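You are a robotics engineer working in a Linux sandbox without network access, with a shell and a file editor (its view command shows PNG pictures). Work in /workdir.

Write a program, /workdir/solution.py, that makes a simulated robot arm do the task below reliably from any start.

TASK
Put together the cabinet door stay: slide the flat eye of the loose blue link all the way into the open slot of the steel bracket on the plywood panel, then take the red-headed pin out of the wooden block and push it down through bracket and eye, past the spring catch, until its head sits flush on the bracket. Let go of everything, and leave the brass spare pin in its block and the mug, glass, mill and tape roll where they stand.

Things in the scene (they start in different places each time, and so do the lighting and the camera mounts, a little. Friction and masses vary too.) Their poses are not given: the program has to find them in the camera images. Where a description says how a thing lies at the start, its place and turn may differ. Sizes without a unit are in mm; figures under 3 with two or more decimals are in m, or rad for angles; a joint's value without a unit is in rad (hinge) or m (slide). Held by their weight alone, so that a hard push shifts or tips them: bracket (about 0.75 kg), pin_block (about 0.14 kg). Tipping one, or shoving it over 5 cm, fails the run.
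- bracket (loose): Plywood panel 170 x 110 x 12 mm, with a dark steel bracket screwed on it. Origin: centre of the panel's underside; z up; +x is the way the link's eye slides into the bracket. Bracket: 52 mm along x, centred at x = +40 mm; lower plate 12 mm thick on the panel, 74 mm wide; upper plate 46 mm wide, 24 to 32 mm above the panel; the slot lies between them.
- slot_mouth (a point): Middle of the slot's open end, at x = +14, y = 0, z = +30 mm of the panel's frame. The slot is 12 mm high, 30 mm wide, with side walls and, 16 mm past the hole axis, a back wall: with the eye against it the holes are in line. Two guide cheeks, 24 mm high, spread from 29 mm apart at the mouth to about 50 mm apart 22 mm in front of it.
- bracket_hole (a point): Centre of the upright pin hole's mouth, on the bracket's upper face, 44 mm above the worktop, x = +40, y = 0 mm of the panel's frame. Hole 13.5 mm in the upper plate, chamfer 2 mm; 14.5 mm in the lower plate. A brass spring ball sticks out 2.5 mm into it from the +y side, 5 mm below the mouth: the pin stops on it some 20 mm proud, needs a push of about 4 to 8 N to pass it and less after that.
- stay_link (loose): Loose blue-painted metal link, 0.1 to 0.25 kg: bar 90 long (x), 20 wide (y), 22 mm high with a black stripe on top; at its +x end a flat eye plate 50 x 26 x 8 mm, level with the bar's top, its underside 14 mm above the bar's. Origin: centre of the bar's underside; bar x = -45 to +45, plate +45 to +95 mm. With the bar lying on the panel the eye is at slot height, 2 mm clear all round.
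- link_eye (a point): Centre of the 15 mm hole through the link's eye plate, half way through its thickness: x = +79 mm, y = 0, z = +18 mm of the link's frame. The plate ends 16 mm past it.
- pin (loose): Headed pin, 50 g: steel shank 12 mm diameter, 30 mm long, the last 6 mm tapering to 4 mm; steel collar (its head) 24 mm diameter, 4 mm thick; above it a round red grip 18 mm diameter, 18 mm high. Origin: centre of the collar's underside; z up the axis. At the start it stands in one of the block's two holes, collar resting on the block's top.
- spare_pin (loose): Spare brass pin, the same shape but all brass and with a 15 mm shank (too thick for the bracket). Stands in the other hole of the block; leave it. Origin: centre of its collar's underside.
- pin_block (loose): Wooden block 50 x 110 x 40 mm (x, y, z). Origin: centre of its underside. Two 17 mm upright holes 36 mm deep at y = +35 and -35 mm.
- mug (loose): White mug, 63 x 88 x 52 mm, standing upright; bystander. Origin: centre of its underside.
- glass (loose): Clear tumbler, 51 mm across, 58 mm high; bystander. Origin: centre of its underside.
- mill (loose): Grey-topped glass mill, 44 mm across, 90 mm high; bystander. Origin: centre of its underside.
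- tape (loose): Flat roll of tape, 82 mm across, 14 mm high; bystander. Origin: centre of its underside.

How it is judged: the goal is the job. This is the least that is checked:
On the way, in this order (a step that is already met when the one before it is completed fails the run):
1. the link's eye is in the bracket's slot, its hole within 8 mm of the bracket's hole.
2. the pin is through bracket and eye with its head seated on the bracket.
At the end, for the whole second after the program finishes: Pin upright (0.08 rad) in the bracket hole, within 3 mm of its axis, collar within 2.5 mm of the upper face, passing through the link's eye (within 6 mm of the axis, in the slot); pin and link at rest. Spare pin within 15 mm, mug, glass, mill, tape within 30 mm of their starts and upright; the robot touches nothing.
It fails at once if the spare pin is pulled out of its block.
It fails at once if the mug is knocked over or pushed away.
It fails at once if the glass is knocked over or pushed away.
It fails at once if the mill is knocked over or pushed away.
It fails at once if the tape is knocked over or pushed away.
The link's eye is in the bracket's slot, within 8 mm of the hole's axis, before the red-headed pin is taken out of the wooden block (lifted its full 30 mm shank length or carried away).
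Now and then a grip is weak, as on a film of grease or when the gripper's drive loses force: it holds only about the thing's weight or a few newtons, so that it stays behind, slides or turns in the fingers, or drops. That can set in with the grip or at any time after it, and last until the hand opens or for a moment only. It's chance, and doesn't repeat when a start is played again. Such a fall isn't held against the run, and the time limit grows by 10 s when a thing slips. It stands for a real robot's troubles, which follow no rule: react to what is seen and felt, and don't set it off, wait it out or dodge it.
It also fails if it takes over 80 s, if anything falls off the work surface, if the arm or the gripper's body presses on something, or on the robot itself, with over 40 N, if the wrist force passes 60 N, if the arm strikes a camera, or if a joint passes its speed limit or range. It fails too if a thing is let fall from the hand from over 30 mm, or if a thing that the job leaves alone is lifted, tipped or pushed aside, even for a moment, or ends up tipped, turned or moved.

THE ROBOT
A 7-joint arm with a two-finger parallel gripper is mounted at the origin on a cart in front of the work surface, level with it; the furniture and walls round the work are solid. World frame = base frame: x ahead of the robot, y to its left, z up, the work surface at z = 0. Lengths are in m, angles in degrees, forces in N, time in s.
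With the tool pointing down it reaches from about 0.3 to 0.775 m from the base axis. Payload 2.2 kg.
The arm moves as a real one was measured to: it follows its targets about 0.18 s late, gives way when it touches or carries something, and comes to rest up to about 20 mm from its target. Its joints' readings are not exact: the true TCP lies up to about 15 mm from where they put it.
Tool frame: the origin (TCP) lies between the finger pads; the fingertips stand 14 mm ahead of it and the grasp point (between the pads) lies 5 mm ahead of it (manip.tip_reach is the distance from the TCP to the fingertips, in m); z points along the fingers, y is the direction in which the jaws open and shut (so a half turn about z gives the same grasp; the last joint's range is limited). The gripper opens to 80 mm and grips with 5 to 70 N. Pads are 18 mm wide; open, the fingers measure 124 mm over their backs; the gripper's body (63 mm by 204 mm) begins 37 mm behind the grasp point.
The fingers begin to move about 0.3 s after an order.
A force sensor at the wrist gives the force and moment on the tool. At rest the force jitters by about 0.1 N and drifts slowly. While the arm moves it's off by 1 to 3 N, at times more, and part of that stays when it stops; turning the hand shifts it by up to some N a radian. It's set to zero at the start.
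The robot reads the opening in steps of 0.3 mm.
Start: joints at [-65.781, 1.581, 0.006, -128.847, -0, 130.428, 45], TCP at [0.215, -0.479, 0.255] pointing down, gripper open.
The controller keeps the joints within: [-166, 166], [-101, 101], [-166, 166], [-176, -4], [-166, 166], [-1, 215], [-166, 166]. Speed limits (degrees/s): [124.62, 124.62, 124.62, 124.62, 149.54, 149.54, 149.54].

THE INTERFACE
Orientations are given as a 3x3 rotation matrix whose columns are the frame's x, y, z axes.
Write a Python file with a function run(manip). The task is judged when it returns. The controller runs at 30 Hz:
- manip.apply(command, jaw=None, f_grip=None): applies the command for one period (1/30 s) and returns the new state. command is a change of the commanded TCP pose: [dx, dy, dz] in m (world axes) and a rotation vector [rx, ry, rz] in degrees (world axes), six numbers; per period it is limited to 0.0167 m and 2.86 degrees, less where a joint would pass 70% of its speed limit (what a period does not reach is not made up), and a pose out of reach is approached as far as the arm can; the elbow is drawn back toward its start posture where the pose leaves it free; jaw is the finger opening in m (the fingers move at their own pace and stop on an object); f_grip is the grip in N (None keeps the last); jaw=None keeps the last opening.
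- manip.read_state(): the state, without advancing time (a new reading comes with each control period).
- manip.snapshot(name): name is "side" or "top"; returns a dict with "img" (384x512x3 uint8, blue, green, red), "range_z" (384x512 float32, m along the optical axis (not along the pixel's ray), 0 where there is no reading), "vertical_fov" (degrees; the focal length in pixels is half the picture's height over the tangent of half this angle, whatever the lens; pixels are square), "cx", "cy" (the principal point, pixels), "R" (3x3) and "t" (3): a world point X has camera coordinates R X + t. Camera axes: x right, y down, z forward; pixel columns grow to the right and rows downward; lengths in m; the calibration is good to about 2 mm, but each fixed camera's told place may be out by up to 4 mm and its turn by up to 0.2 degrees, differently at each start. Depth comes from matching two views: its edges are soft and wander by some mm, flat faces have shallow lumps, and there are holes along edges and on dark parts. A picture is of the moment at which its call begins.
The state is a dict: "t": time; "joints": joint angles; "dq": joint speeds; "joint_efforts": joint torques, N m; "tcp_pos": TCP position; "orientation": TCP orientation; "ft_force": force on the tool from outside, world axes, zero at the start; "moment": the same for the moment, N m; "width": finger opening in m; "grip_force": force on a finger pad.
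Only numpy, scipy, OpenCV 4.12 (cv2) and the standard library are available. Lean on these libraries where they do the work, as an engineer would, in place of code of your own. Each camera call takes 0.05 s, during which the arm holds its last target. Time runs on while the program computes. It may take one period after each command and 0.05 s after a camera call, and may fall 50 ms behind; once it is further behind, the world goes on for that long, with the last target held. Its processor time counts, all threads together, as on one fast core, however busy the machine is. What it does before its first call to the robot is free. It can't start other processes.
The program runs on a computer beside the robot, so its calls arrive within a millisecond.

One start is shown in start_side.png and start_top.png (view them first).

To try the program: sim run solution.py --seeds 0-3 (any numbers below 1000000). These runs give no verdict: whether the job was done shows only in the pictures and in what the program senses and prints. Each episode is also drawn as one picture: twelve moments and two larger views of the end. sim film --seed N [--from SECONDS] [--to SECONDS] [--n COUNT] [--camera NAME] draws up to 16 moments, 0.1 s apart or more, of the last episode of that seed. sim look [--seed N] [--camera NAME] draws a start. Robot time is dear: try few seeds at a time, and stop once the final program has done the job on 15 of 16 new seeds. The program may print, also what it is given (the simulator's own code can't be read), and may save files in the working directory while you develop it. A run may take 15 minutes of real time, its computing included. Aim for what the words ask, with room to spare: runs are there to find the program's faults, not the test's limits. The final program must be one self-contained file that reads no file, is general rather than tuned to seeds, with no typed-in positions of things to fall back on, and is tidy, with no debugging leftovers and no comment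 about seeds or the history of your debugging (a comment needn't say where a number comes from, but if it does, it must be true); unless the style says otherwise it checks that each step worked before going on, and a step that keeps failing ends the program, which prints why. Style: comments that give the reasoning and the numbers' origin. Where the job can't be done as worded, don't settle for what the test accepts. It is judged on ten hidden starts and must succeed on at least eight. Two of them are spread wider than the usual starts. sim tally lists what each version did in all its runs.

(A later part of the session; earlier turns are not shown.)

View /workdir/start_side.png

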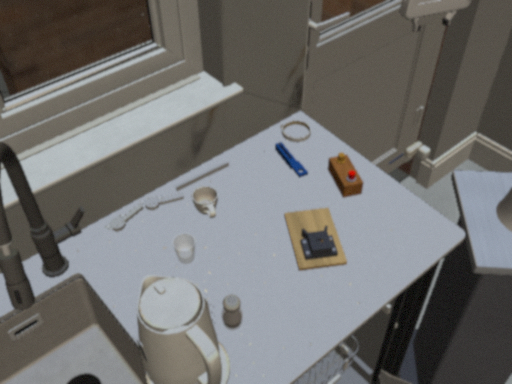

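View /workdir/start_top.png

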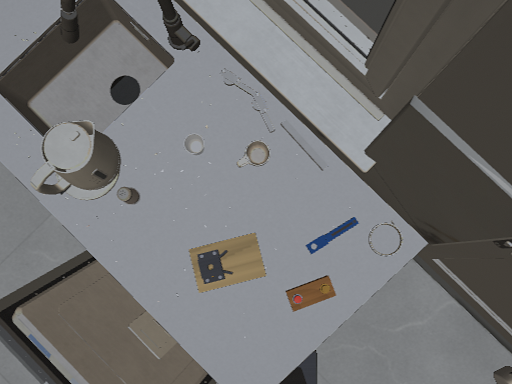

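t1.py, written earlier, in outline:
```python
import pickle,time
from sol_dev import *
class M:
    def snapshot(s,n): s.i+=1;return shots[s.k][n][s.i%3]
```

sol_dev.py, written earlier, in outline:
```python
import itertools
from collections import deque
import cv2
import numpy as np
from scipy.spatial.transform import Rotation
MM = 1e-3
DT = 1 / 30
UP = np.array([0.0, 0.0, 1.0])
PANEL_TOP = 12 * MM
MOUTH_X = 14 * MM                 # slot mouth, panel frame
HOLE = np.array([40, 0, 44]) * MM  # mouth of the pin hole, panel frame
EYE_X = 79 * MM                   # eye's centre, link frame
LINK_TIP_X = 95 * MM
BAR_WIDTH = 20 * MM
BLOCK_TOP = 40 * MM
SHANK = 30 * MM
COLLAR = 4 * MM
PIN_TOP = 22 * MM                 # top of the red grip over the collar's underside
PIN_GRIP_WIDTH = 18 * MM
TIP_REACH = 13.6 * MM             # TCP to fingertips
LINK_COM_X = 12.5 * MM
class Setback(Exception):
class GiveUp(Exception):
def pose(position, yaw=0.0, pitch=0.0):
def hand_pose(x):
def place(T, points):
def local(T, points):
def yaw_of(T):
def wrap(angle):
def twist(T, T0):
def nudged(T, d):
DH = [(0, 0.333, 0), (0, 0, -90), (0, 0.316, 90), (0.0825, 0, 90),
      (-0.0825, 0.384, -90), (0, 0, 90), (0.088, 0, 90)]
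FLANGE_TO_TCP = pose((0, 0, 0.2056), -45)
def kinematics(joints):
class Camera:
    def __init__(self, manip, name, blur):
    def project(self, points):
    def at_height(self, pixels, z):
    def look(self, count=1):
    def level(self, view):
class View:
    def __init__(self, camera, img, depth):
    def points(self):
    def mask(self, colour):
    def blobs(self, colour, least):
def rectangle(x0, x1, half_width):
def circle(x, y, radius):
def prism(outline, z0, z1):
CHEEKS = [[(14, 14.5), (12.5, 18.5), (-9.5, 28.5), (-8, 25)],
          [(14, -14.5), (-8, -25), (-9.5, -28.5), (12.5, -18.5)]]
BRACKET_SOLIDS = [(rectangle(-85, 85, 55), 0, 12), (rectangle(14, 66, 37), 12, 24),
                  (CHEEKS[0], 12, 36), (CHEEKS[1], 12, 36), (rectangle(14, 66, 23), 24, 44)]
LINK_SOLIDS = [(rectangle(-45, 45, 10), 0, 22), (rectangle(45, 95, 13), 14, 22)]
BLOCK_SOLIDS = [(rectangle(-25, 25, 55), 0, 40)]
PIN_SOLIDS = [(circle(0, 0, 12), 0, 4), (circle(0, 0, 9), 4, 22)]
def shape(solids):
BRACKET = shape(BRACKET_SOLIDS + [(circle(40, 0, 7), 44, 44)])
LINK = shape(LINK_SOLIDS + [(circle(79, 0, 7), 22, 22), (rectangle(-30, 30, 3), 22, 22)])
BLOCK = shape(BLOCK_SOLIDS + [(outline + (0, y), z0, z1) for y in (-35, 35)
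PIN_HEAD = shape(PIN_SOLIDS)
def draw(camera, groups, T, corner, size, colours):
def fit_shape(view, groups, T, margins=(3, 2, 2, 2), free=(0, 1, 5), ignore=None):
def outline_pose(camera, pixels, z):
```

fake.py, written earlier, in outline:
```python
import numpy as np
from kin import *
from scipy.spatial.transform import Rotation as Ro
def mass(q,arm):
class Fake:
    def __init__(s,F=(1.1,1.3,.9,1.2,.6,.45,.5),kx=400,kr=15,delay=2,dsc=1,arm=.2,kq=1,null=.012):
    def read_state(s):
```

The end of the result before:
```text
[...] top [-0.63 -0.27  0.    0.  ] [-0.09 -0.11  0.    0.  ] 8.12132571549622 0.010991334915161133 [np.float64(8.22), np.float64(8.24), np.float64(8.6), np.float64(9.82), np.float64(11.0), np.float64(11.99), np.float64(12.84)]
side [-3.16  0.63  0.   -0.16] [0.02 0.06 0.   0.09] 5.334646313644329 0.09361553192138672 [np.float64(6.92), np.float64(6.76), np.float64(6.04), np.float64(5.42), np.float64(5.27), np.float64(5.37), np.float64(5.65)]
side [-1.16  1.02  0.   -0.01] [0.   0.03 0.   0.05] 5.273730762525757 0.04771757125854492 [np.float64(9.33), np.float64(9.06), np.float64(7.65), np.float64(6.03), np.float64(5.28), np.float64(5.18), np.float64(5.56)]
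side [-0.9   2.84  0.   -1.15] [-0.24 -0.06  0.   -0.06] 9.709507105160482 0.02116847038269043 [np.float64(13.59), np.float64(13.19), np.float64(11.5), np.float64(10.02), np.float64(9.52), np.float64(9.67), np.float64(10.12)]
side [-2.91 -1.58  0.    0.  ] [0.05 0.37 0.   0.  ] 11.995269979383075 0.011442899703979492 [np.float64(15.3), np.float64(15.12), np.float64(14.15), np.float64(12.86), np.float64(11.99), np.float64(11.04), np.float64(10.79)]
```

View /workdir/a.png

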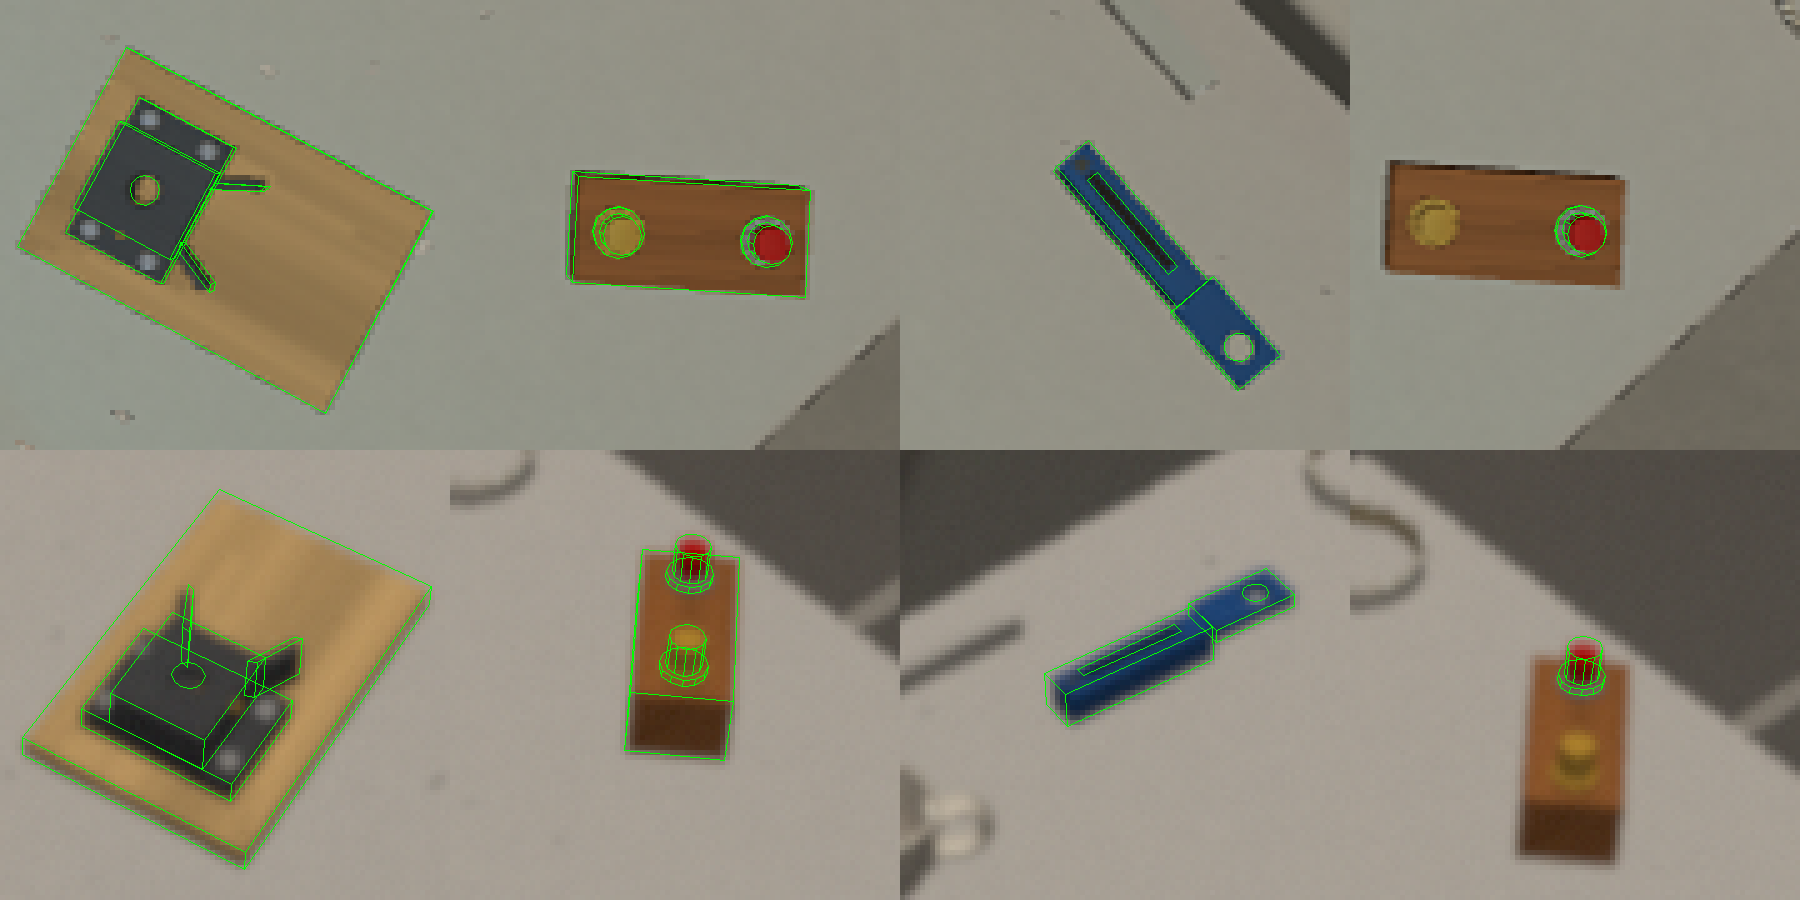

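```bash
cd /workdir; cat >> src/p2_vision.py <<'E'
def register(view, parts):
    """Shift and turn a levelled camera so that it sees the parts where the top camera does."""
    centre = np.mean([T[:2, 3] for _, T in parts], axis=0)
    for margins in ((6, 5, 4, 3), (2, 2)):
        rows, gaps, weights = [], [], []
        for groups, T in parts:
            seen, misfit = fit_shape(view, groups, T, margins)
            if np.isfinite(misfit):
                x, y = T[:2, 3] - centre
                rows += [[1, 0, -y], [0, 1, x]]
                gaps += list(T[:2, 3] - seen[:2, 3])
                weights += [1 / misfit ** 2] * 2
        if not rows:
            raise GiveUp("the side camera sees none of the parts")
        A, gaps, weights = np.array(rows), np.array(gaps), np.array(weights) / max(weights)
        w = weights
        for _ in range(4):
            # The turn is held back as 0.7 mm of fitting error weighs against 0.3 degrees.
            d = np.linalg.solve((A.T * w) @ A + np.diag([0, 0, 0.018]), (A.T * w) @ gaps)
            w = weights / (1 + ((gaps - A @ d) / (1.5 * MM)) ** 2)
        view.camera.pose = (pose((*(centre + d[:2]), 0), np.degrees(d[2]))
                            @ pose((*-centre, 0)) @ view.camera.pose)


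E
cat src/p[12]*.py > sol_dev.py
cat > t2.py <<'E'
from t1 import *
from scipy.optimize import least_squares
panel,block=find_woodwork(vt)
px,z=vt.blobs('blue',100)[0];T,l,w=outline_pose(top,px,.02)
link=min([fit_shape(vt,LINK,T@pose((0,0,0),a)@pose((-.025,0,0))) for a in(0,180)],key=lambda r:r[1])[0]
parts=[(BRACKET,panel),(BLOCK,block),(LINK,link)];register(vs,parts)
if __name__=='__main__':
 for g,T in parts: print(pr(fit_shape(vs,g,T)[0])-pr(T))
 for k in range(1,8):
    m.k=k;s=shots[k]['s'];T,J,F=kinematics(s['joints']);v=side.look(3);X=v.points().reshape(-1,3);X=X[np.isfinite(X[:,0])]
    W=F[5]@np.array([[1,0,0,.088],[0,0,-1,0],[0,1,0,0],[0,0,0,1]]) # link-6 fixed frame on axis 7
    P=local(W,X);cam=local(W,side.pose[:3,3]);out=[]
    for z0,z1 in((-.055,-.02),(-.02,.015),(.045,.07),(.07,.09)):
        c=np.array([0,0,.043]);Q=P[(P[:,2]>z0)&(P[:,2]<z1)]
        for it in range(4):
            d=Q[:,:2]-c[:2];r=np.linalg.norm(d,axis=1);cs=d@cam[:2]/np.linalg.norm(cam[:2])/r
            mm=(abs(r-c[2])<[.015,.008,.004,.003][it])&(cs>.55)
            if z0<.02: mm&=d[:,0]>-.015
            c=least_squares(lambda c:np.r_[np.linalg.norm(Q[mm,:2]-c[:2],axis=1)-c[2],3*(c[2]-.043)],c).x
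        out.append(np.r_[W[:3,:2]@c[:2],c[2]][[0,1,3]]*1e3)
    v=top.look(3);X=v.points();P=local(W,X);rr=np.hypot(P[...,0],P[...,1]);g=(v.img/top.white).mean(2)
    mm=(rr<.045)&(P[...,2]<-.045)&(P[...,2]>-.1)&(g<.6)
    n,l,st,ce=cv2.connectedComponentsWithStats(mm.astype(np.uint8));j=1+st[1:,4].argmax();mm=l==j
    Q=P[mm];A=np.c_[Q[:,:2],np.ones(len(Q))];cc=np.linalg.lstsq(A,Q[:,2],rcond=None)[0]
    print(k,(T[:3,3]*1e3).round(),round(yaw_of(T)),*out,'cap',mm.sum(),(W[:3,:3]@np.r_[Q[:,:2].mean(0),0])[:2]*1e3,Q.mean(0)*1e3,cc)
E
OMP_NUM_THREADS=1 python3 t2.py
```

```text
[-0.14 -0.41  0.   -0.4 ]
[ 0.23  0.34  0.   -0.25]
[-0.36  0.51  0.   -0.61]
1 [419. -98. 120.] -1 [-2.48  2.91 43.08] [ 1.54  7.32 42.01] [-1.1   7.49 42.18] [-2.6   7.36 42.52] cap 1274 [2.61 1.35] [  2.28  -1.87 -71.41] [ 0.22  0.05 -0.07]
2 [419. -99. 120.] 89 [-3.15  3.8  43.12] [ 0.64  7.06 42.14] [-0.26  7.29 42.55] [ 1.99  5.14 45.38] cap 1258 [2.26 1.78] [  1.83  -2.22 -71.32] [ 0.24  0.06 -0.07]
3 [595. -80.  98.] 46 [ 0.01 -1.06 43.18] [-0.25  0.96 43.48] [-0.74  1.64 43.48] [-2.48  4.15 43.41] cap 1112 [2.17 1.14] [  2.    -1.42 -69.54] [ 0.22  0.04 -0.07]
4 [595. -78.  97.] 134 [ 1.13 -0.64 42.71] [ 0.74  1.32 43.73] [-0.55  2.36 43.8 ] [ 5.7  11.04 42.95] cap 1113 [2.28 1.14] [  2.23  -1.22 -69.68] [ 0.2   0.04 -0.07]
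5 [524. 130.  93.] 91 [ 2.05  0.17 43.03] [ 0.29  1.13 44.72] [ 0.45  3.31 42.12] [ 4.98 -0.21 47.24] cap 1145 [2.99 0.8 ] [  3.09  -0.03 -71.01] [ 0.24  0.   -0.07]
6 [535. 218.  97.] 179 [ 1.4   3.42 39.85] [ 2.66  3.59 42.18] [ 0.85  2.27 43.34] [-0.47 13.42 43.05] cap 1129 [3.14 0.7 ] [  3.11   0.85 -70.79] [ 0.24  0.01 -0.07]
7 [536. 219.  95.] 1 [ 1.82  1.13 41.31] [ 2.06  1.68 43.27] [ 1.61  1.82 43.37] [ 1.06  1.24 44.33] cap 1136 [3.25 0.36] [  3.23   0.53 -70.25] [ 0.24 -0.01 -0.07]
```

```bash
cd /workdir; cat > t3.py <<'E'
from t2 import *
def slab(outline,x):  # outline in (y,z) mm of the tool frame, +-x thick
    A=np.array([[0,0,1],[1,0,0],[0,1,0]])
    return [[(c@A.T,A@n) for c,n in g] for g in prism(outline,-x,x)]+[[(np.c_[np.full(len(outline),-x),outline]*MM,np.array([-1.,0,0]))]]
def hand(w):
    w=w/2/MM;G=[]
    for s in(1,-1):
        o=lambda L:[(s*y,z) for y,z in L][::s]
        G+=slab(o([(w+2,-32),(w+24,-32),(w+13,2),(w+7,12),(w+2,12)]),10)+slab(o([(w,-4),(w+6,-4),(w+6,13.6),(w,13.6)]),9)
    return G+slab([(-100,-60),(100,-60),(100,-32),(-100,-32)],20)
if __name__=='__main__':
  ims=[]
  for k in(2,3,4,5):
    m.k=k;s=shots[k]['s'];T=kinematics(s['joints'])[0];v=side.look(3);T=nudged(T,np.array([.002,.001,-.005,0,0,0]))
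    c=side.project(T[:3,3]).astype(int)-[55,55];im=cv2.resize(np.clip(v.img[c[1]:c[1]+80,c[0]:c[0]+110]*1.4,0,255).astype(np.uint8),None,fx=8,fy=8,interpolation=cv2.INTER_CUBIC)
    for fs in hand(s['width']):
        for cc,n in fs:
            if n@(local(T,side.pose[:3,3])-cc[0])>0: cv2.polylines(im,[((side.project(place(T,cc))-c+.5)*8-.5).round().astype(np.int32)],True,(0,200,0))
    ims.append(im)
    P=local(T,v.points());out=[]
    for z in range(-100,-30,8):
        mm=(abs(P[...,1])<.08)&(abs(P[...,1])>.0)&(abs(P[...,2]-z*MM-.004)<.004)&(P[...,0]>.005)&(P[...,0]<.04)
        out.append(np.median(P[mm][:,0])*1e3 if mm.any() else 0)
    print(k,np.array(out))
  cv2.imwrite('a.png',np.vstack([np.hstack(ims[:2]),np.hstack(ims[2:])]))
E
OMP_NUM_THREADS=1 python3 t3.py
```

View /workdir/a.png

```text
2 [29.38 25.26 21.67 22.19 22.73 23.02 22.52 19.55 12.81]
3 [18.85 18.43 16.19 15.86 16.25 16.39 16.1  14.59 11.32]
4 [30.26 26.56 23.09 22.36 22.91 22.94 22.62 20.85 16.6 ]
5 [25.84 20.66 18.32 18.45 19.14 19.55 19.58 18.35 12.93]
```

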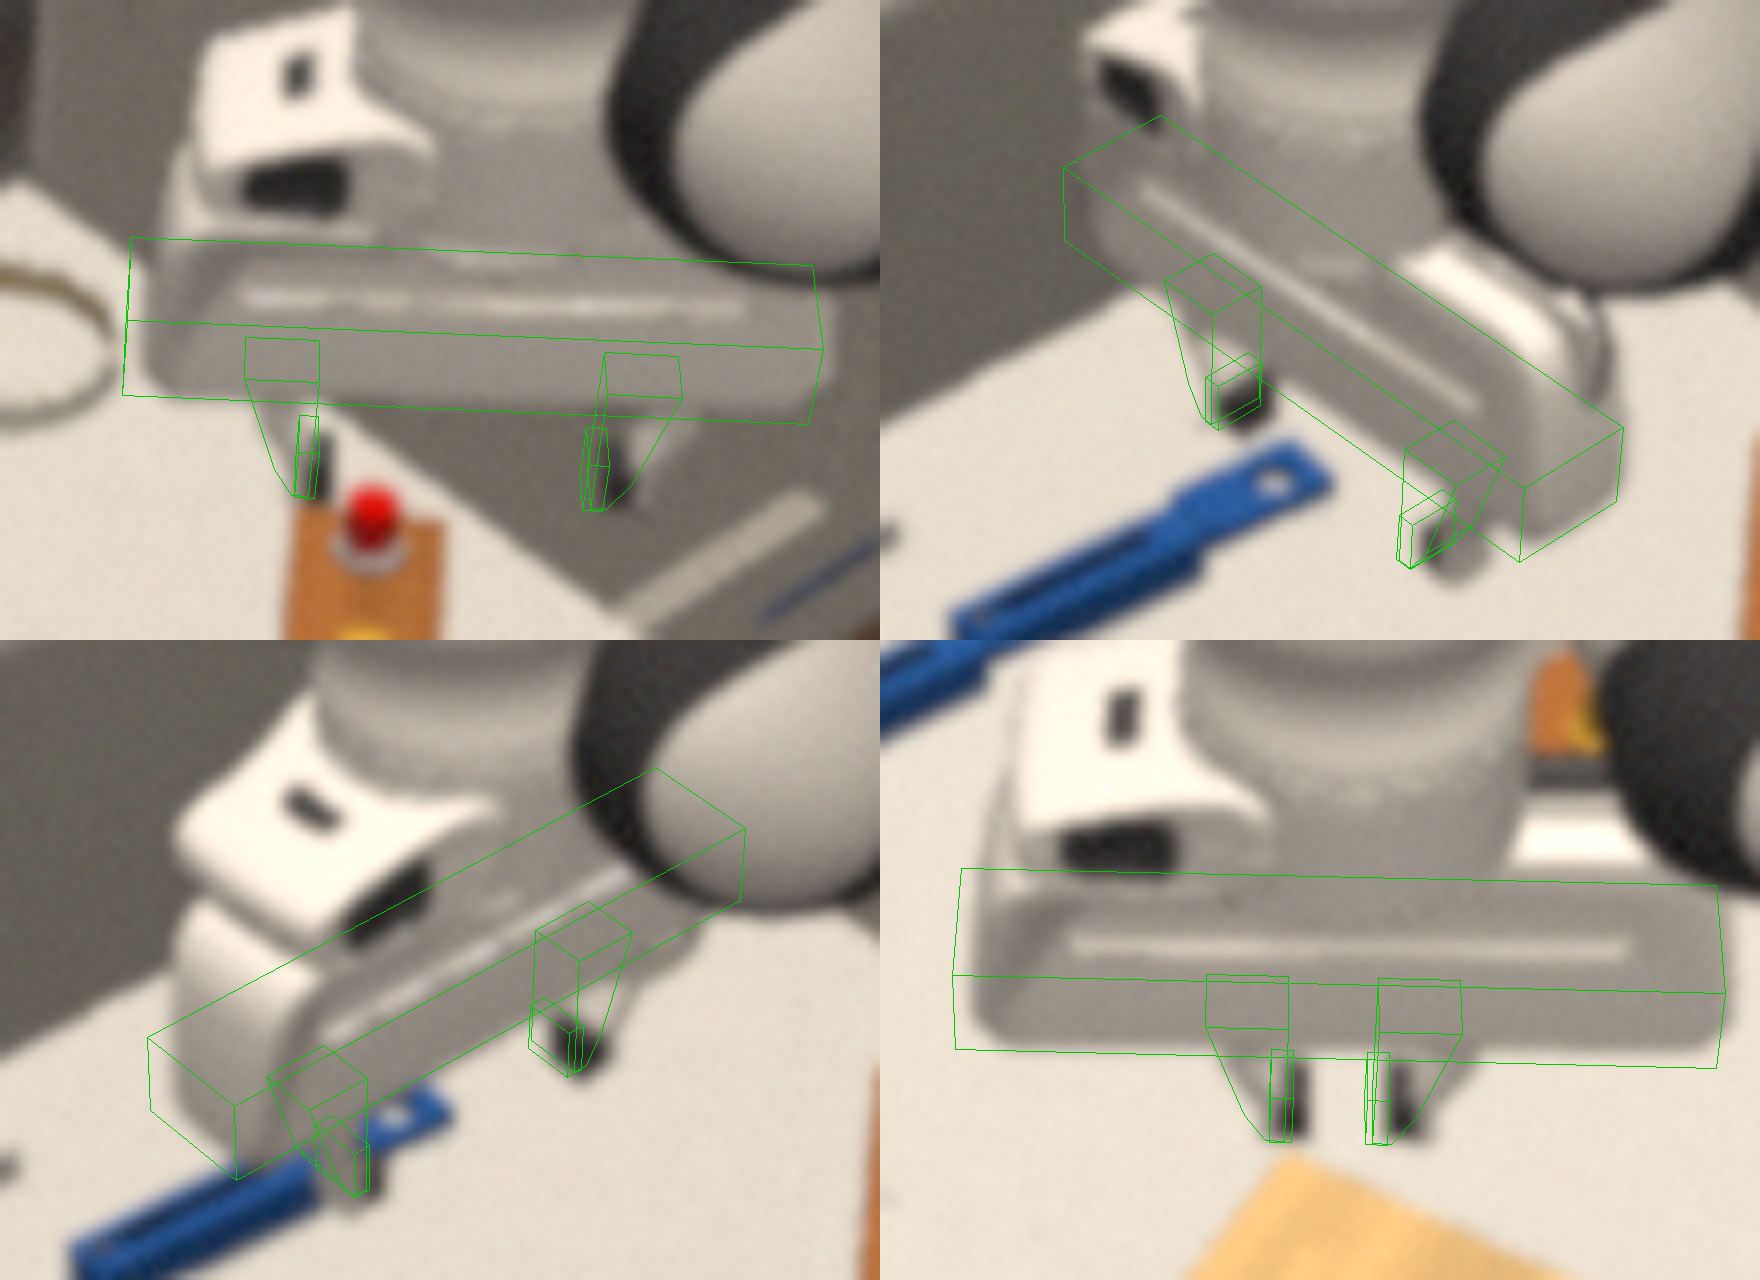

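```bash
cd /workdir; cat > src/p3_hand.py <<'E'
# ---------------------------------------------------------------- seeing the hand

# Measured in the pictures of the arm: the dark round cap on the wrist, which lies on the last
# joint's axis, and the flat side of the gripper's body (tool frame).
CAP = np.array([0, 0, -282]) * MM
CAP_RADIUS = 34 * MM
BODY_FACE_X = 19.5 * MM


def slab(outline, half_thickness):
    """Faces of a plate in the tool frame, from its (y, z) outline in mm."""
    swap = np.array([[0, 0, 1], [1, 0, 0], [0, 1, 0]])
    solid = prism(outline, -half_thickness, half_thickness)
    back = (solid[-1][0][0] * [1, 1, -1], -UP)
    return [(c @ swap.T, swap @ n) for c, n in [face for g in solid for face in g] + [back]]


def finger_shape(width):
    """Grey fingers, black pads and the lower edge of the body, as three groups of faces."""
    w = width / 2 / MM
    finger = [(w + 2, -32), (w + 24, -32), (w + 13, 2), (w + 7, 12), (w + 2, 12)]
    pad = [(w, -4), (w + 6, -4), (w + 6, 13.6), (w, 13.6)]

    def pair(outline, half_thickness):
        mirrored = [(-y, z) for y, z in reversed(outline)]
        return slab(outline, half_thickness) + slab(mirrored, half_thickness)

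    return [pair(finger, 9), pair(pad, 9), slab([(-95, -60), (95, -60), (95, -33), (-95, -33)], 19)]


def see_cap(view, tool):
    """The wrist cap's centre from above, as a list of (expected, direction, gap, sigma)."""
    camera, expected = view.camera, place(tool, CAP)
    col, row = camera.project(expected).round().astype(int)
    window = np.s_[max(row - 40, 0):max(row + 41, 0), max(col - 40, 0):max(col + 41, 0)]
    pixels = np.mgrid[:view.depth.shape[0], :view.depth.shape[1]][::-1][(slice(None), *window)]
    pixels, grey = pixels.transpose(1, 2, 0), view.img[window].mean(2)
    height = view.points()[window][..., 2]
    centre, high = expected, np.abs(height - expected[2]) < 30 * MM
    for radius in (50 * MM, 44 * MM, 41 * MM, 41 * MM):
        flat = camera.at_height(pixels, centre[2])
        r = np.linalg.norm(flat - centre, axis=2)
        inner, rim = high & (r < 20 * MM), high & (r > 37 * MM) & (r < 45 * MM)
        if inner.sum() < 100 or rim.sum() < 30:
            return []
        threshold = (np.median(grey[inner]) + np.percentile(grey[rim], 70)) / 2
        # Depth has holes on dark parts, so a pixel without a reading may be the cap's too.
        dark = (grey < threshold) & (r < radius) & (high | np.isnan(height))
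        _, labels, stats, _ = cv2.connectedComponentsWithStats(dark.astype(np.uint8), None, None,
                                                               None, 4)
        if len(stats) < 2:
            return []
        cap = labels == 1 + stats[1:, cv2.CC_STAT_AREA].argmax()
        centre = camera.at_height(pixels[cap].mean(0), height[inner].mean())
    # A patch of the wrong size is cut off by the picture's edge, or is something else.
    pixel = (camera.pose[2, 3] - centre[2]) / camera.focal
    if abs(pixel * np.sqrt(cap.sum() / np.pi) - CAP_RADIUS) > 3.5 * MM:
        return []
    return [(expected, n, n @ (centre - expected), s * MM) for n, s in zip(np.eye(3), (1, 1, 1.2))]


def facing(camera, tool):
    """Cosine of the angle, seen from above, between the hand's broad side and the camera."""
    toward = (camera.pose - tool)[:2, 3]
    return toward @ tool[:2, 1][::-1] / np.linalg.norm(toward) if False else \
        (toward[0] * -tool[1, 1] + toward[1] * tool[0, 1]) / np.linalg.norm(toward)


def see_body(view, tool):
    """The depth of the gripper body's flat side, in the form of see_cap's result."""
    sign = np.sign(local(tool, view.camera.pose[:3, 3])[0])
    col, row = view.camera.project(tool[:3, 3]).astype(int)
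    p = local(tool, view.points()[max(row - 60, 0):row + 10, max(col - 60, 0):col + 60])
    found = []
    for y in (-40 * MM, 40 * MM):
        patch = ((np.abs(p[..., 1] - y) < 38 * MM) & (np.abs(p[..., 2] + 60 * MM) < 13 * MM)
                 & (np.abs(sign * p[..., 0] - BODY_FACE_X) < 15 * MM))
        if patch.sum() > 80:
            expected = place(tool, (sign * BODY_FACE_X, y, -60 * MM))
            found.append((expected, tool[:3, 0], np.median(p[patch][:, 0]) - sign * BODY_FACE_X,
                          1.6 * MM))
    return found


def see_fingers(view, empty, tool, width):
    """The empty fingers from the side, in the form of see_cap's result.

    Their drawing is laid over `empty`, the scene without the arm, at every shift up to 9
    pixels (over 20 mm), and the shift that explains the picture best is taken.
    """
    camera, search, size = view.camera, 9, (84, 44)
    corner = camera.project(tool[:3, 3]).astype(int) - (42, 26)
    if np.any(corner < search) or np.any(corner + size + search > view.depth.shape[::-1]):
        return []
    cover = draw(camera, finger_shape(width), tool, corner, size, np.eye(4)[:3].tolist())[..., :3]
    use = cv2.dilate((cover[..., :2].sum(2) > 0.3).astype(np.uint8), np.ones((7, 7), np.uint8))
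    rows, cols = np.nonzero(use)
    A = cover[rows, cols]
    shifts = np.arange(-search, search + 1)
    index = (rows + corner[1] + shifts[:, None, None], cols + corner[0] + shifts[None, :, None])
    b = view.img[index] - (1 - A.sum(1))[:, None] * empty.img[index]
    colours = np.linalg.pinv(A) @ b
    # Unless the pads come out darker than the fingers, the match is with the background.
    colours[..., 1, :] = np.minimum(colours[..., 1, :], 0.5 * colours[..., 0, :])
    cost = np.log1p(((b - A @ colours) ** 2).mean(3) / 20 ** 2).mean(2)
    i, j = np.unravel_index(cost.argmin(), cost.shape)
    if min(i, j) == 0 or max(i, j) == 2 * search or cost[i, j] > 0.6 * np.median(cost):
        return []
    pixel = local(camera.pose, tool[:3, 3])[2] / camera.focal
    found = []
    for axis, (k, (before, best, after)) in enumerate(((j, cost[i, j - 1:j + 2]),
                                                       (i, cost[i - 1:i + 2, j]))):
        shift = shifts[k] + 0.5 * (before - after) / (before - 2 * best + after)
        # The direction in which a move of the fingers changes this pixel coordinate fastest.
        slope = (camera.project(tool[:3, 3] + np.eye(3) * MM) - camera.project(tool[:3, 3]))[:, axis]
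        found.append((tool[:3, 3], slope / np.linalg.norm(slope),
                      shift * MM / np.linalg.norm(slope), 0.35 * pixel))
    return found


class Calibration:
    """Kalman filter for the seven joints' reading errors and the cameras' common shift."""

    def __init__(self):
        self.x = np.zeros(10)
        # 0.6 degrees a joint adds up to the stated 15 mm at the TCP; the cameras have 4 mm.
        self.cov = np.diag(np.r_[[np.radians(0.6)] * 7, 4 * MM, 4 * MM, 2 * MM] ** 2)

    def tool(self, joints):
        """True tool pose, and the Jacobian, for some joint readings."""
        T, J, _ = kinematics(joints + np.degrees(self.x[:7]))
        T[:3, 3] += self.x[7:]
        return T, J

    def loosen(self):
        """Allow for 0.7 mm that joint errors do not explain from one place to the next."""
        self.cov[7:, 7:] += np.eye(3) * (0.7 * MM) ** 2

    def update(self, joints, sightings):
        T, J = self.tool(joints)
        J, start = np.c_[J, np.eye(6)[:, :3]], self.x.copy()
        for expected, direction, gap, sigma in sightings:
            h = np.r_[direction, np.cross(expected - T[:3, 3], direction)] @ J
            surprise, variance = gap - h @ (self.x - start), h @ self.cov @ h + sigma ** 2
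            if surprise ** 2 < 4 ** 2 * variance:
                gain = self.cov @ h / variance
                self.x = self.x + gain * surprise
                self.cov = self.cov - np.outer(gain, h @ self.cov)


E
python3 - <<'E'
s=open('/workdir/src/p3_hand.py').read()
a=s.index('    return toward @ tool');b=s.index('\n\n\ndef see_body')
s=s[:a]+'    return np.sqrt(max(1 - (toward @ tool[:2, 1]) ** 2 / (toward @ toward), 0))'+s[b:]
open('/workdir/src/p3_hand.py','w').write(s)
E
cat src/p[123]*.py > sol_dev.py
cat > t4.py <<'E'
from t2 import *
for rep in range(2):
  if rep==0:cal=Calibration()
  for k in (5,3,4,2,1,6,7):
    m.k=k;s=shots[k]['s'];q=s['joints'];a=top.look(2);b=side.look(2);t=time.time();cal.loosen();o=[]
    for f in(lambda T:see_cap(a,T),lambda T:see_fingers(b,vs,T,s['width']) if facing(side,T)>.55 else [],lambda T:see_body(b,T) if facing(side,T)>.55 else []):
        r=f(cal.tool(q)[0]);cal.update(q,r);o.append(np.array([x[2] for x in r])*1e3)
    print(k,*o,twist(cal.tool(q)[0],kinematics(q)[0])*[1e3,1e3,1e3,57,57,57],round(time.time()-t,3))
  print(cal.x*np.r_[[57]*7,[1e3]*3])
q=[s for s in log if s['t']>41][0]['joints'];print(cal.tool(q)[0][:3,3]*1e3)
E
OMP_NUM_THREADS=1 python3 t4.py
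```

```text
5 [ 2.79  0.68 -3.95] [3.24 2.82] [-0.81 -1.57] [-2.73  1.67 -5.    0.13  1.01 -0.36] 0.042
3 [-0.41  0.17  0.34] [2.67 0.88] [-2.26 -1.78] [-4.19  2.97 -6.09  0.43  1.14 -0.53] 0.034
4 [0.88 0.18 1.26] [-0.25  1.19] [-1.69 -2.18] [-3.52  3.28 -5.93  0.47  1.15 -0.54] 0.03
2 [ 1.1  -0.28  1.49] [-0.53  3.31] [-1.01  0.71] [-2.93  4.77 -5.04  0.57  1.13 -0.6 ] 0.046
1 [ 0.   -0.26  2.15] [] [] [-2.85  4.9  -4.13  0.62  1.11 -0.63] 0.025
6 [-1.08 -1.45  1.44] [] [] [-2.64  0.76 -4.66 -0.08  1.29 -0.52] 0.021
7 [-0.58 -0.13  0.88] [] [] [-2.77  0.25 -4.58 -0.07  1.24 -0.57] 0.021
[-0.27  0.34  0.17 -0.28  0.62 -0.6  -0.09  2.43  3.2   1.55]
5 [ 0.28 -2.41  0.21] [-0.39  2.5 ] [-0.67 -0.59] [-3.06  1.16 -4.88  0.18  1.26 -0.65] 0.051
3 [ 0.33  0.9  -0.1 ] [1.77 0.56] [-2.42 -0.41] [-3.94  3.41 -5.82  0.65  1.16 -0.51] 0.052
4 [0.5  0.71 0.41] [-0.11  0.74] [-1.18 -1.69] [-3.51  3.84 -5.79  0.64  1.18 -0.5 ] 0.061
2 [ 1.09 -0.06  1.68] [-0.77  3.12] [-0.73  0.6 ] [-2.92  5.07 -4.96  0.66  1.12 -0.55] 0.054
1 [ 0.02 -0.06  1.87] [] [] [-2.85  5.22 -4.18  0.69  1.11 -0.56] 0.02
6 [-1.37 -1.22  1.69] [] [] [-2.89  1.05 -4.52  0.    1.36 -0.46] 0.021
7 [-0.36 -0.01  0.67] [] [] [-2.9   0.57 -4.55  0.02  1.3  -0.52] 0.021
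[-0.29  0.31  0.19 -0.32  0.78 -0.6  -0.29  2.65  3.48  1.65]
[508.65   6.91  15.68]
```

```bash
cd /workdir; sed -i 's/CAP = np.array(\[0, 0, -282\])/CAP = np.array([0, 0, -284])/; s/BODY_FACE_X = 19.5/BODY_FACE_X = 18.5/' src/p3_hand.py
cat > src/p4_arm.py <<'E'
# ---------------------------------------------------------------- moving the arm

# Fitted to a log of the arm's motion: it acts like springs at the tool and in the joints,
# with dry friction in each joint that leaves it stuck some 5 mm from its target.
TOOL_SPRINGS = np.array([330, 330, 330, 14, 14, 14])         # N/m, N m/rad
JOINT_SPRINGS = np.array([40, 30, 50, 25, 35, 25, 10])       # N m/rad
JOINT_FRICTION = np.array([0.8, 1.0, 0.7, 0.9, 0.85, 0.55, 0.5])  # N m
LAG_STEPS = 5  # the stated 0.18 s
P=dict(kf=.8,eps=.15,td=.08,kp=.3,ki=2.,cl=3.)

class Arm:
    """Makes the true tool follow a reference x = (TCP x, y, z, yaw, pitch)."""

    def __init__(self, manip):
        self.manip, self.calibration = manip, Calibration()
        self.take(manip.read_state())
        self.command = self.tool.copy()
        self.x = np.r_[self.tool[:3, 3], yaw_of(self.tool), 0]
        self.past = deque([hand_pose(self.x)], maxlen=LAG_STEPS + 1)
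        self.trim = np.zeros(6)
        self.jaw = self.grip = None
        self.holding = None  # least opening that shows that the part is still there

    def take(self, state):
        self.state, self.width, self.force = state, state["width"], np.array(state["ft_force"])
        self.tool, self.jacobian = self.calibration.tool(state["joints"])

    def step(self, x=None, yielding=None):
        """One control period. Errors along the direction `yielding` are not trimmed away."""
        if x is not None:
            self.x = np.array(x, float)
        goal, J = hand_pose(self.x), self.jacobian
        self.past.append(goal)
        error, late_error = twist(goal, self.tool), twist(self.past[0], self.tool)
        if yielding is not None:
            late_error[:3] -= yielding * (yielding @ late_error[:3])
        # Each joint gets most of its friction torque as help toward where it should be...
        joint_error = np.degrees(np.linalg.pinv(J) @ error) - P['td'] * np.asarray(self.state["dq"])
        torque = P['kf'] * JOINT_FRICTION * np.clip(joint_error / P['eps'], -1, 1)
        help_ = J @ np.linalg.solve((J.T * TOOL_SPRINGS) @ J + np.diag(JOINT_SPRINGS), torque)
        # ...and what is left, mostly sag, is integrated. The clip keeps a fast move's lag out.
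        limit = np.r_[[P['cl'] * MM] * 3, [np.radians(P['cl']/4)] * 3]
        late_error = np.clip(late_error, -limit, limit)
        self.trim = np.clip(self.trim + P['ki'] * DT * late_error, -8 * limit, 8 * limit)
        read = np.eye(4)
        read[:3, :3], read[:3, 3] = self.state["orientation"], self.state["tcp_pos"]
        d = twist(nudged(read, error + help_ + self.trim + P['kp'] * late_error), self.command)
        # Stay inside the controller's limits per period, so that self.command remains true.
        d /= max(1, np.linalg.norm(d[:3]) / 0.016, np.degrees(np.linalg.norm(d[3:])) / 2.8,
                 np.degrees(np.abs(np.linalg.pinv(J) @ d)).max() / 2.75)
        self.command = nudged(self.command, d)
        self.take(self.manip.apply(np.r_[d[:3], np.degrees(d[3:])], self.jaw, self.grip))

    def move(self, x, speed=0.3, turn_speed=70):
        """A straight move that starts and ends gently; the speeds are its peak speeds."""
        start, gap = self.x.copy(), np.asarray(x) - self.x
        cruise = max(np.linalg.norm(gap[:3]) / speed, np.linalg.norm(gap[3:]) / turn_speed)
        ramp = 0.35
        cruise = max(cruise, ramp)
        t = (np.arange(int(np.ceil((cruise + ramp) / DT))) + 0.5) * DT
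        rate = np.clip(np.minimum(t, len(t) * DT - t) / ramp, 0, 1)
        for share in np.cumsum(rate) / rate.sum():
            self.step(start + share * gap)
E
cat src/p[1234]*.py > sol_dev.py
cat > t5.py <<'E'
import sol_dev as S,sys
from sol_dev import *
from fake import Fake
from multiprocessing import Pool
np.set_printoptions(precision=2,suppress=True,linewidth=200)
def ev(a):
    p,seed=a;S.P.update(p);r=np.random.default_rng(seed)
    m=Fake(F=np.array([.78,.98,.68,.89,.86,.56,.52])*np.exp(r.normal(0,.2,7)*(seed>0)),kx=330,kr=14,dsc=1.07,arm=.09,delay=2);m.bias=np.array([.57,1.55,0,-.9,0,-.16,0])*(1 if seed==0 else r.normal(0,1,7))
    A=Arm(m);E=[];st=A.step
    def step(x=None,y=None): st(x,y);E.append((twist(A.past[-1],A.tool),twist(A.past[0],A.tool)))
    A.step=step;out=[]
    def hold():
        for _ in range(20):A.step()
        e=np.array([x[0] for x in E[-20:]]);d=np.linalg.norm(e[:,:3],axis=1)*1e3+np.linalg.norm(e[:,3:],axis=1)*57*1.5;return d[10],d[-1]
    def lat(n,ax):
        e=np.array([x[1] for x in E[-n:]]);e[:,ax]=0;return (np.linalg.norm(e[:,:3],axis=1)*1e3+np.linalg.norm(e[:,3:],axis=1)*57*1.5).max()
    A.move([.55,-.1,.1,20,0]);out+=hold();n=len(E)
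    A.move([.55,-.1,.02,20,0],.1);out+=[lat(12,2),*hold()];m.load=1.7
    A.move([.55,-.1,.08,20,0],.15);A.move([.5,.1,.08,95,0]);out+=hold()
    A.move([.503,.098,.08,95,0]);out+=hold()
    for i in range(45):A.step(A.x-[0,0,.0008,0,0])
    out+=[lat(30,2)];m.load=0;hold()
    for i in range(60):A.step(A.x+[0,.0007,0,0,0])
    out+=[lat(55,1)]
    return out
if __name__=='__main__':
  with Pool(4) as Q:
    def sc(p):
        o=np.array(Q.map(ev,[(p,s) for s in range(4)]));return np.sqrt((o**2).mean()),o.mean(0)
    p=dict(S.P);print(sc(dict(p,kf=0,kp=0)));best,o=sc(p);print(p,best,o)
    for it in range(3):
        for k in p:
            for f in(1.4,1/1.4) if k!='kf' else (1.15,1/1.15):
                q=dict(p);q[k]=round(q[k]*f,3);b,o=sc(q)
                if b<best-.01:best,p=b,q;print(p,round(b,2),o,flush=True);break
E
OMP_NUM_THREADS=1 python3 t5.py
```

```text
(np.float64(6.537373160367935), array([12.21, 10.98,  4.05,  3.53,  3.09, 10.16,  6.52,  2.08,  1.28,  2.23,  1.94]))
{'kf': 0.8, 'eps': 0.15, 'td': 0.08, 'kp': 0.3, 'ki': 2.0, 'cl': 3.0} 4.390795297203026 [8.87 5.72 1.43 2.31 2.15 7.85 4.02 1.4  0.88 1.45 1.36]
{'kf': 0.92, 'eps': 0.15, 'td': 0.08, 'kp': 0.3, 'ki': 2.0, 'cl': 3.0} 3.99 [8.22 4.89 1.75 1.98 1.69 7.22 3.54 1.24 0.96 1.27 1.33]
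{'kf': 0.92, 'eps': 0.21, 'td': 0.08, 'kp': 0.3, 'ki': 2.0, 'cl': 3.0} 3.95 [8.11 4.91 1.68 2.   1.93 6.97 3.61 1.36 0.88 1.27 1.49]
{'kf': 0.92, 'eps': 0.21, 'td': 0.112, 'kp': 0.3, 'ki': 2.0, 'cl': 3.0} 3.84 [7.53 4.88 1.94 0.82 1.04 6.87 4.44 1.19 1.01 1.28 1.57]
{'kf': 0.92, 'eps': 0.21, 'td': 0.112, 'kp': 0.42, 'ki': 2.0, 'cl': 3.0} 3.41 [6.76 4.44 1.63 0.84 1.01 6.   3.7  1.22 1.15 1.25 1.49]
{'kf': 0.92, 'eps': 0.21, 'td': 0.112, 'kp': 0.42, 'ki': 1.429, 'cl': 3.0} 2.84 [5.17 4.03 1.9  0.93 0.99 4.71 2.87 1.57 1.19 1.09 1.75]
{'kf': 0.92, 'eps': 0.21, 'td': 0.112, 'kp': 0.42, 'ki': 1.429, 'cl': 2.143} 2.72 [5.2  3.51 1.83 0.97 1.22 4.24 2.26 1.52 1.33 1.15 1.75]
{'kf': 1.058, 'eps': 0.21, 'td': 0.112, 'kp': 0.42, 'ki': 1.429, 'cl': 2.143} 2.6 [4.72 3.12 1.92 0.97 1.25 4.43 2.17 1.64 1.28 1.29 1.7 ]
{'kf': 1.058, 'eps': 0.294, 'td': 0.112, 'kp': 0.42, 'ki': 1.429, 'cl': 2.143} 2.46 [4.6  3.04 1.72 1.09 1.02 4.05 2.26 1.41 1.25 0.98 1.72]
{'kf': 1.058, 'eps': 0.294, 'td': 0.112, 'kp': 0.588, 'ki': 1.429, 'cl': 2.143} 2.25 [4.11 2.94 1.61 0.93 0.9  3.51 2.12 1.54 1.2  0.97 1.75]
{'kf': 1.058, 'eps': 0.294, 'td': 0.112, 'kp': 0.588, 'ki': 1.021, 'cl': 2.143} 2.04 [3.11 2.41 1.59 1.08 0.99 2.81 2.18 1.91 1.5  1.1  2.03]
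{'kf': 1.058, 'eps': 0.294, 'td': 0.112, 'kp': 0.588, 'ki': 1.021, 'cl': 1.531} 1.9 [2.43 1.79 1.71 1.2  1.02 2.6  2.05 1.99 1.67 1.   1.93]
{'kf': 1.217, 'eps': 0.294, 'td': 0.112, 'kp': 0.588, 'ki': 1.021, 'cl': 1.531} 1.8 [2.2  1.93 1.71 1.19 1.1  2.47 2.04 1.71 1.49 1.01 1.77]
{'kf': 1.217, 'eps': 0.294, 'td': 0.112, 'kp': 0.823, 'ki': 1.021, 'cl': 1.531} 1.74 [2.17 1.96 1.72 0.99 1.08 2.26 1.88 1.7  1.57 1.   1.71]
```

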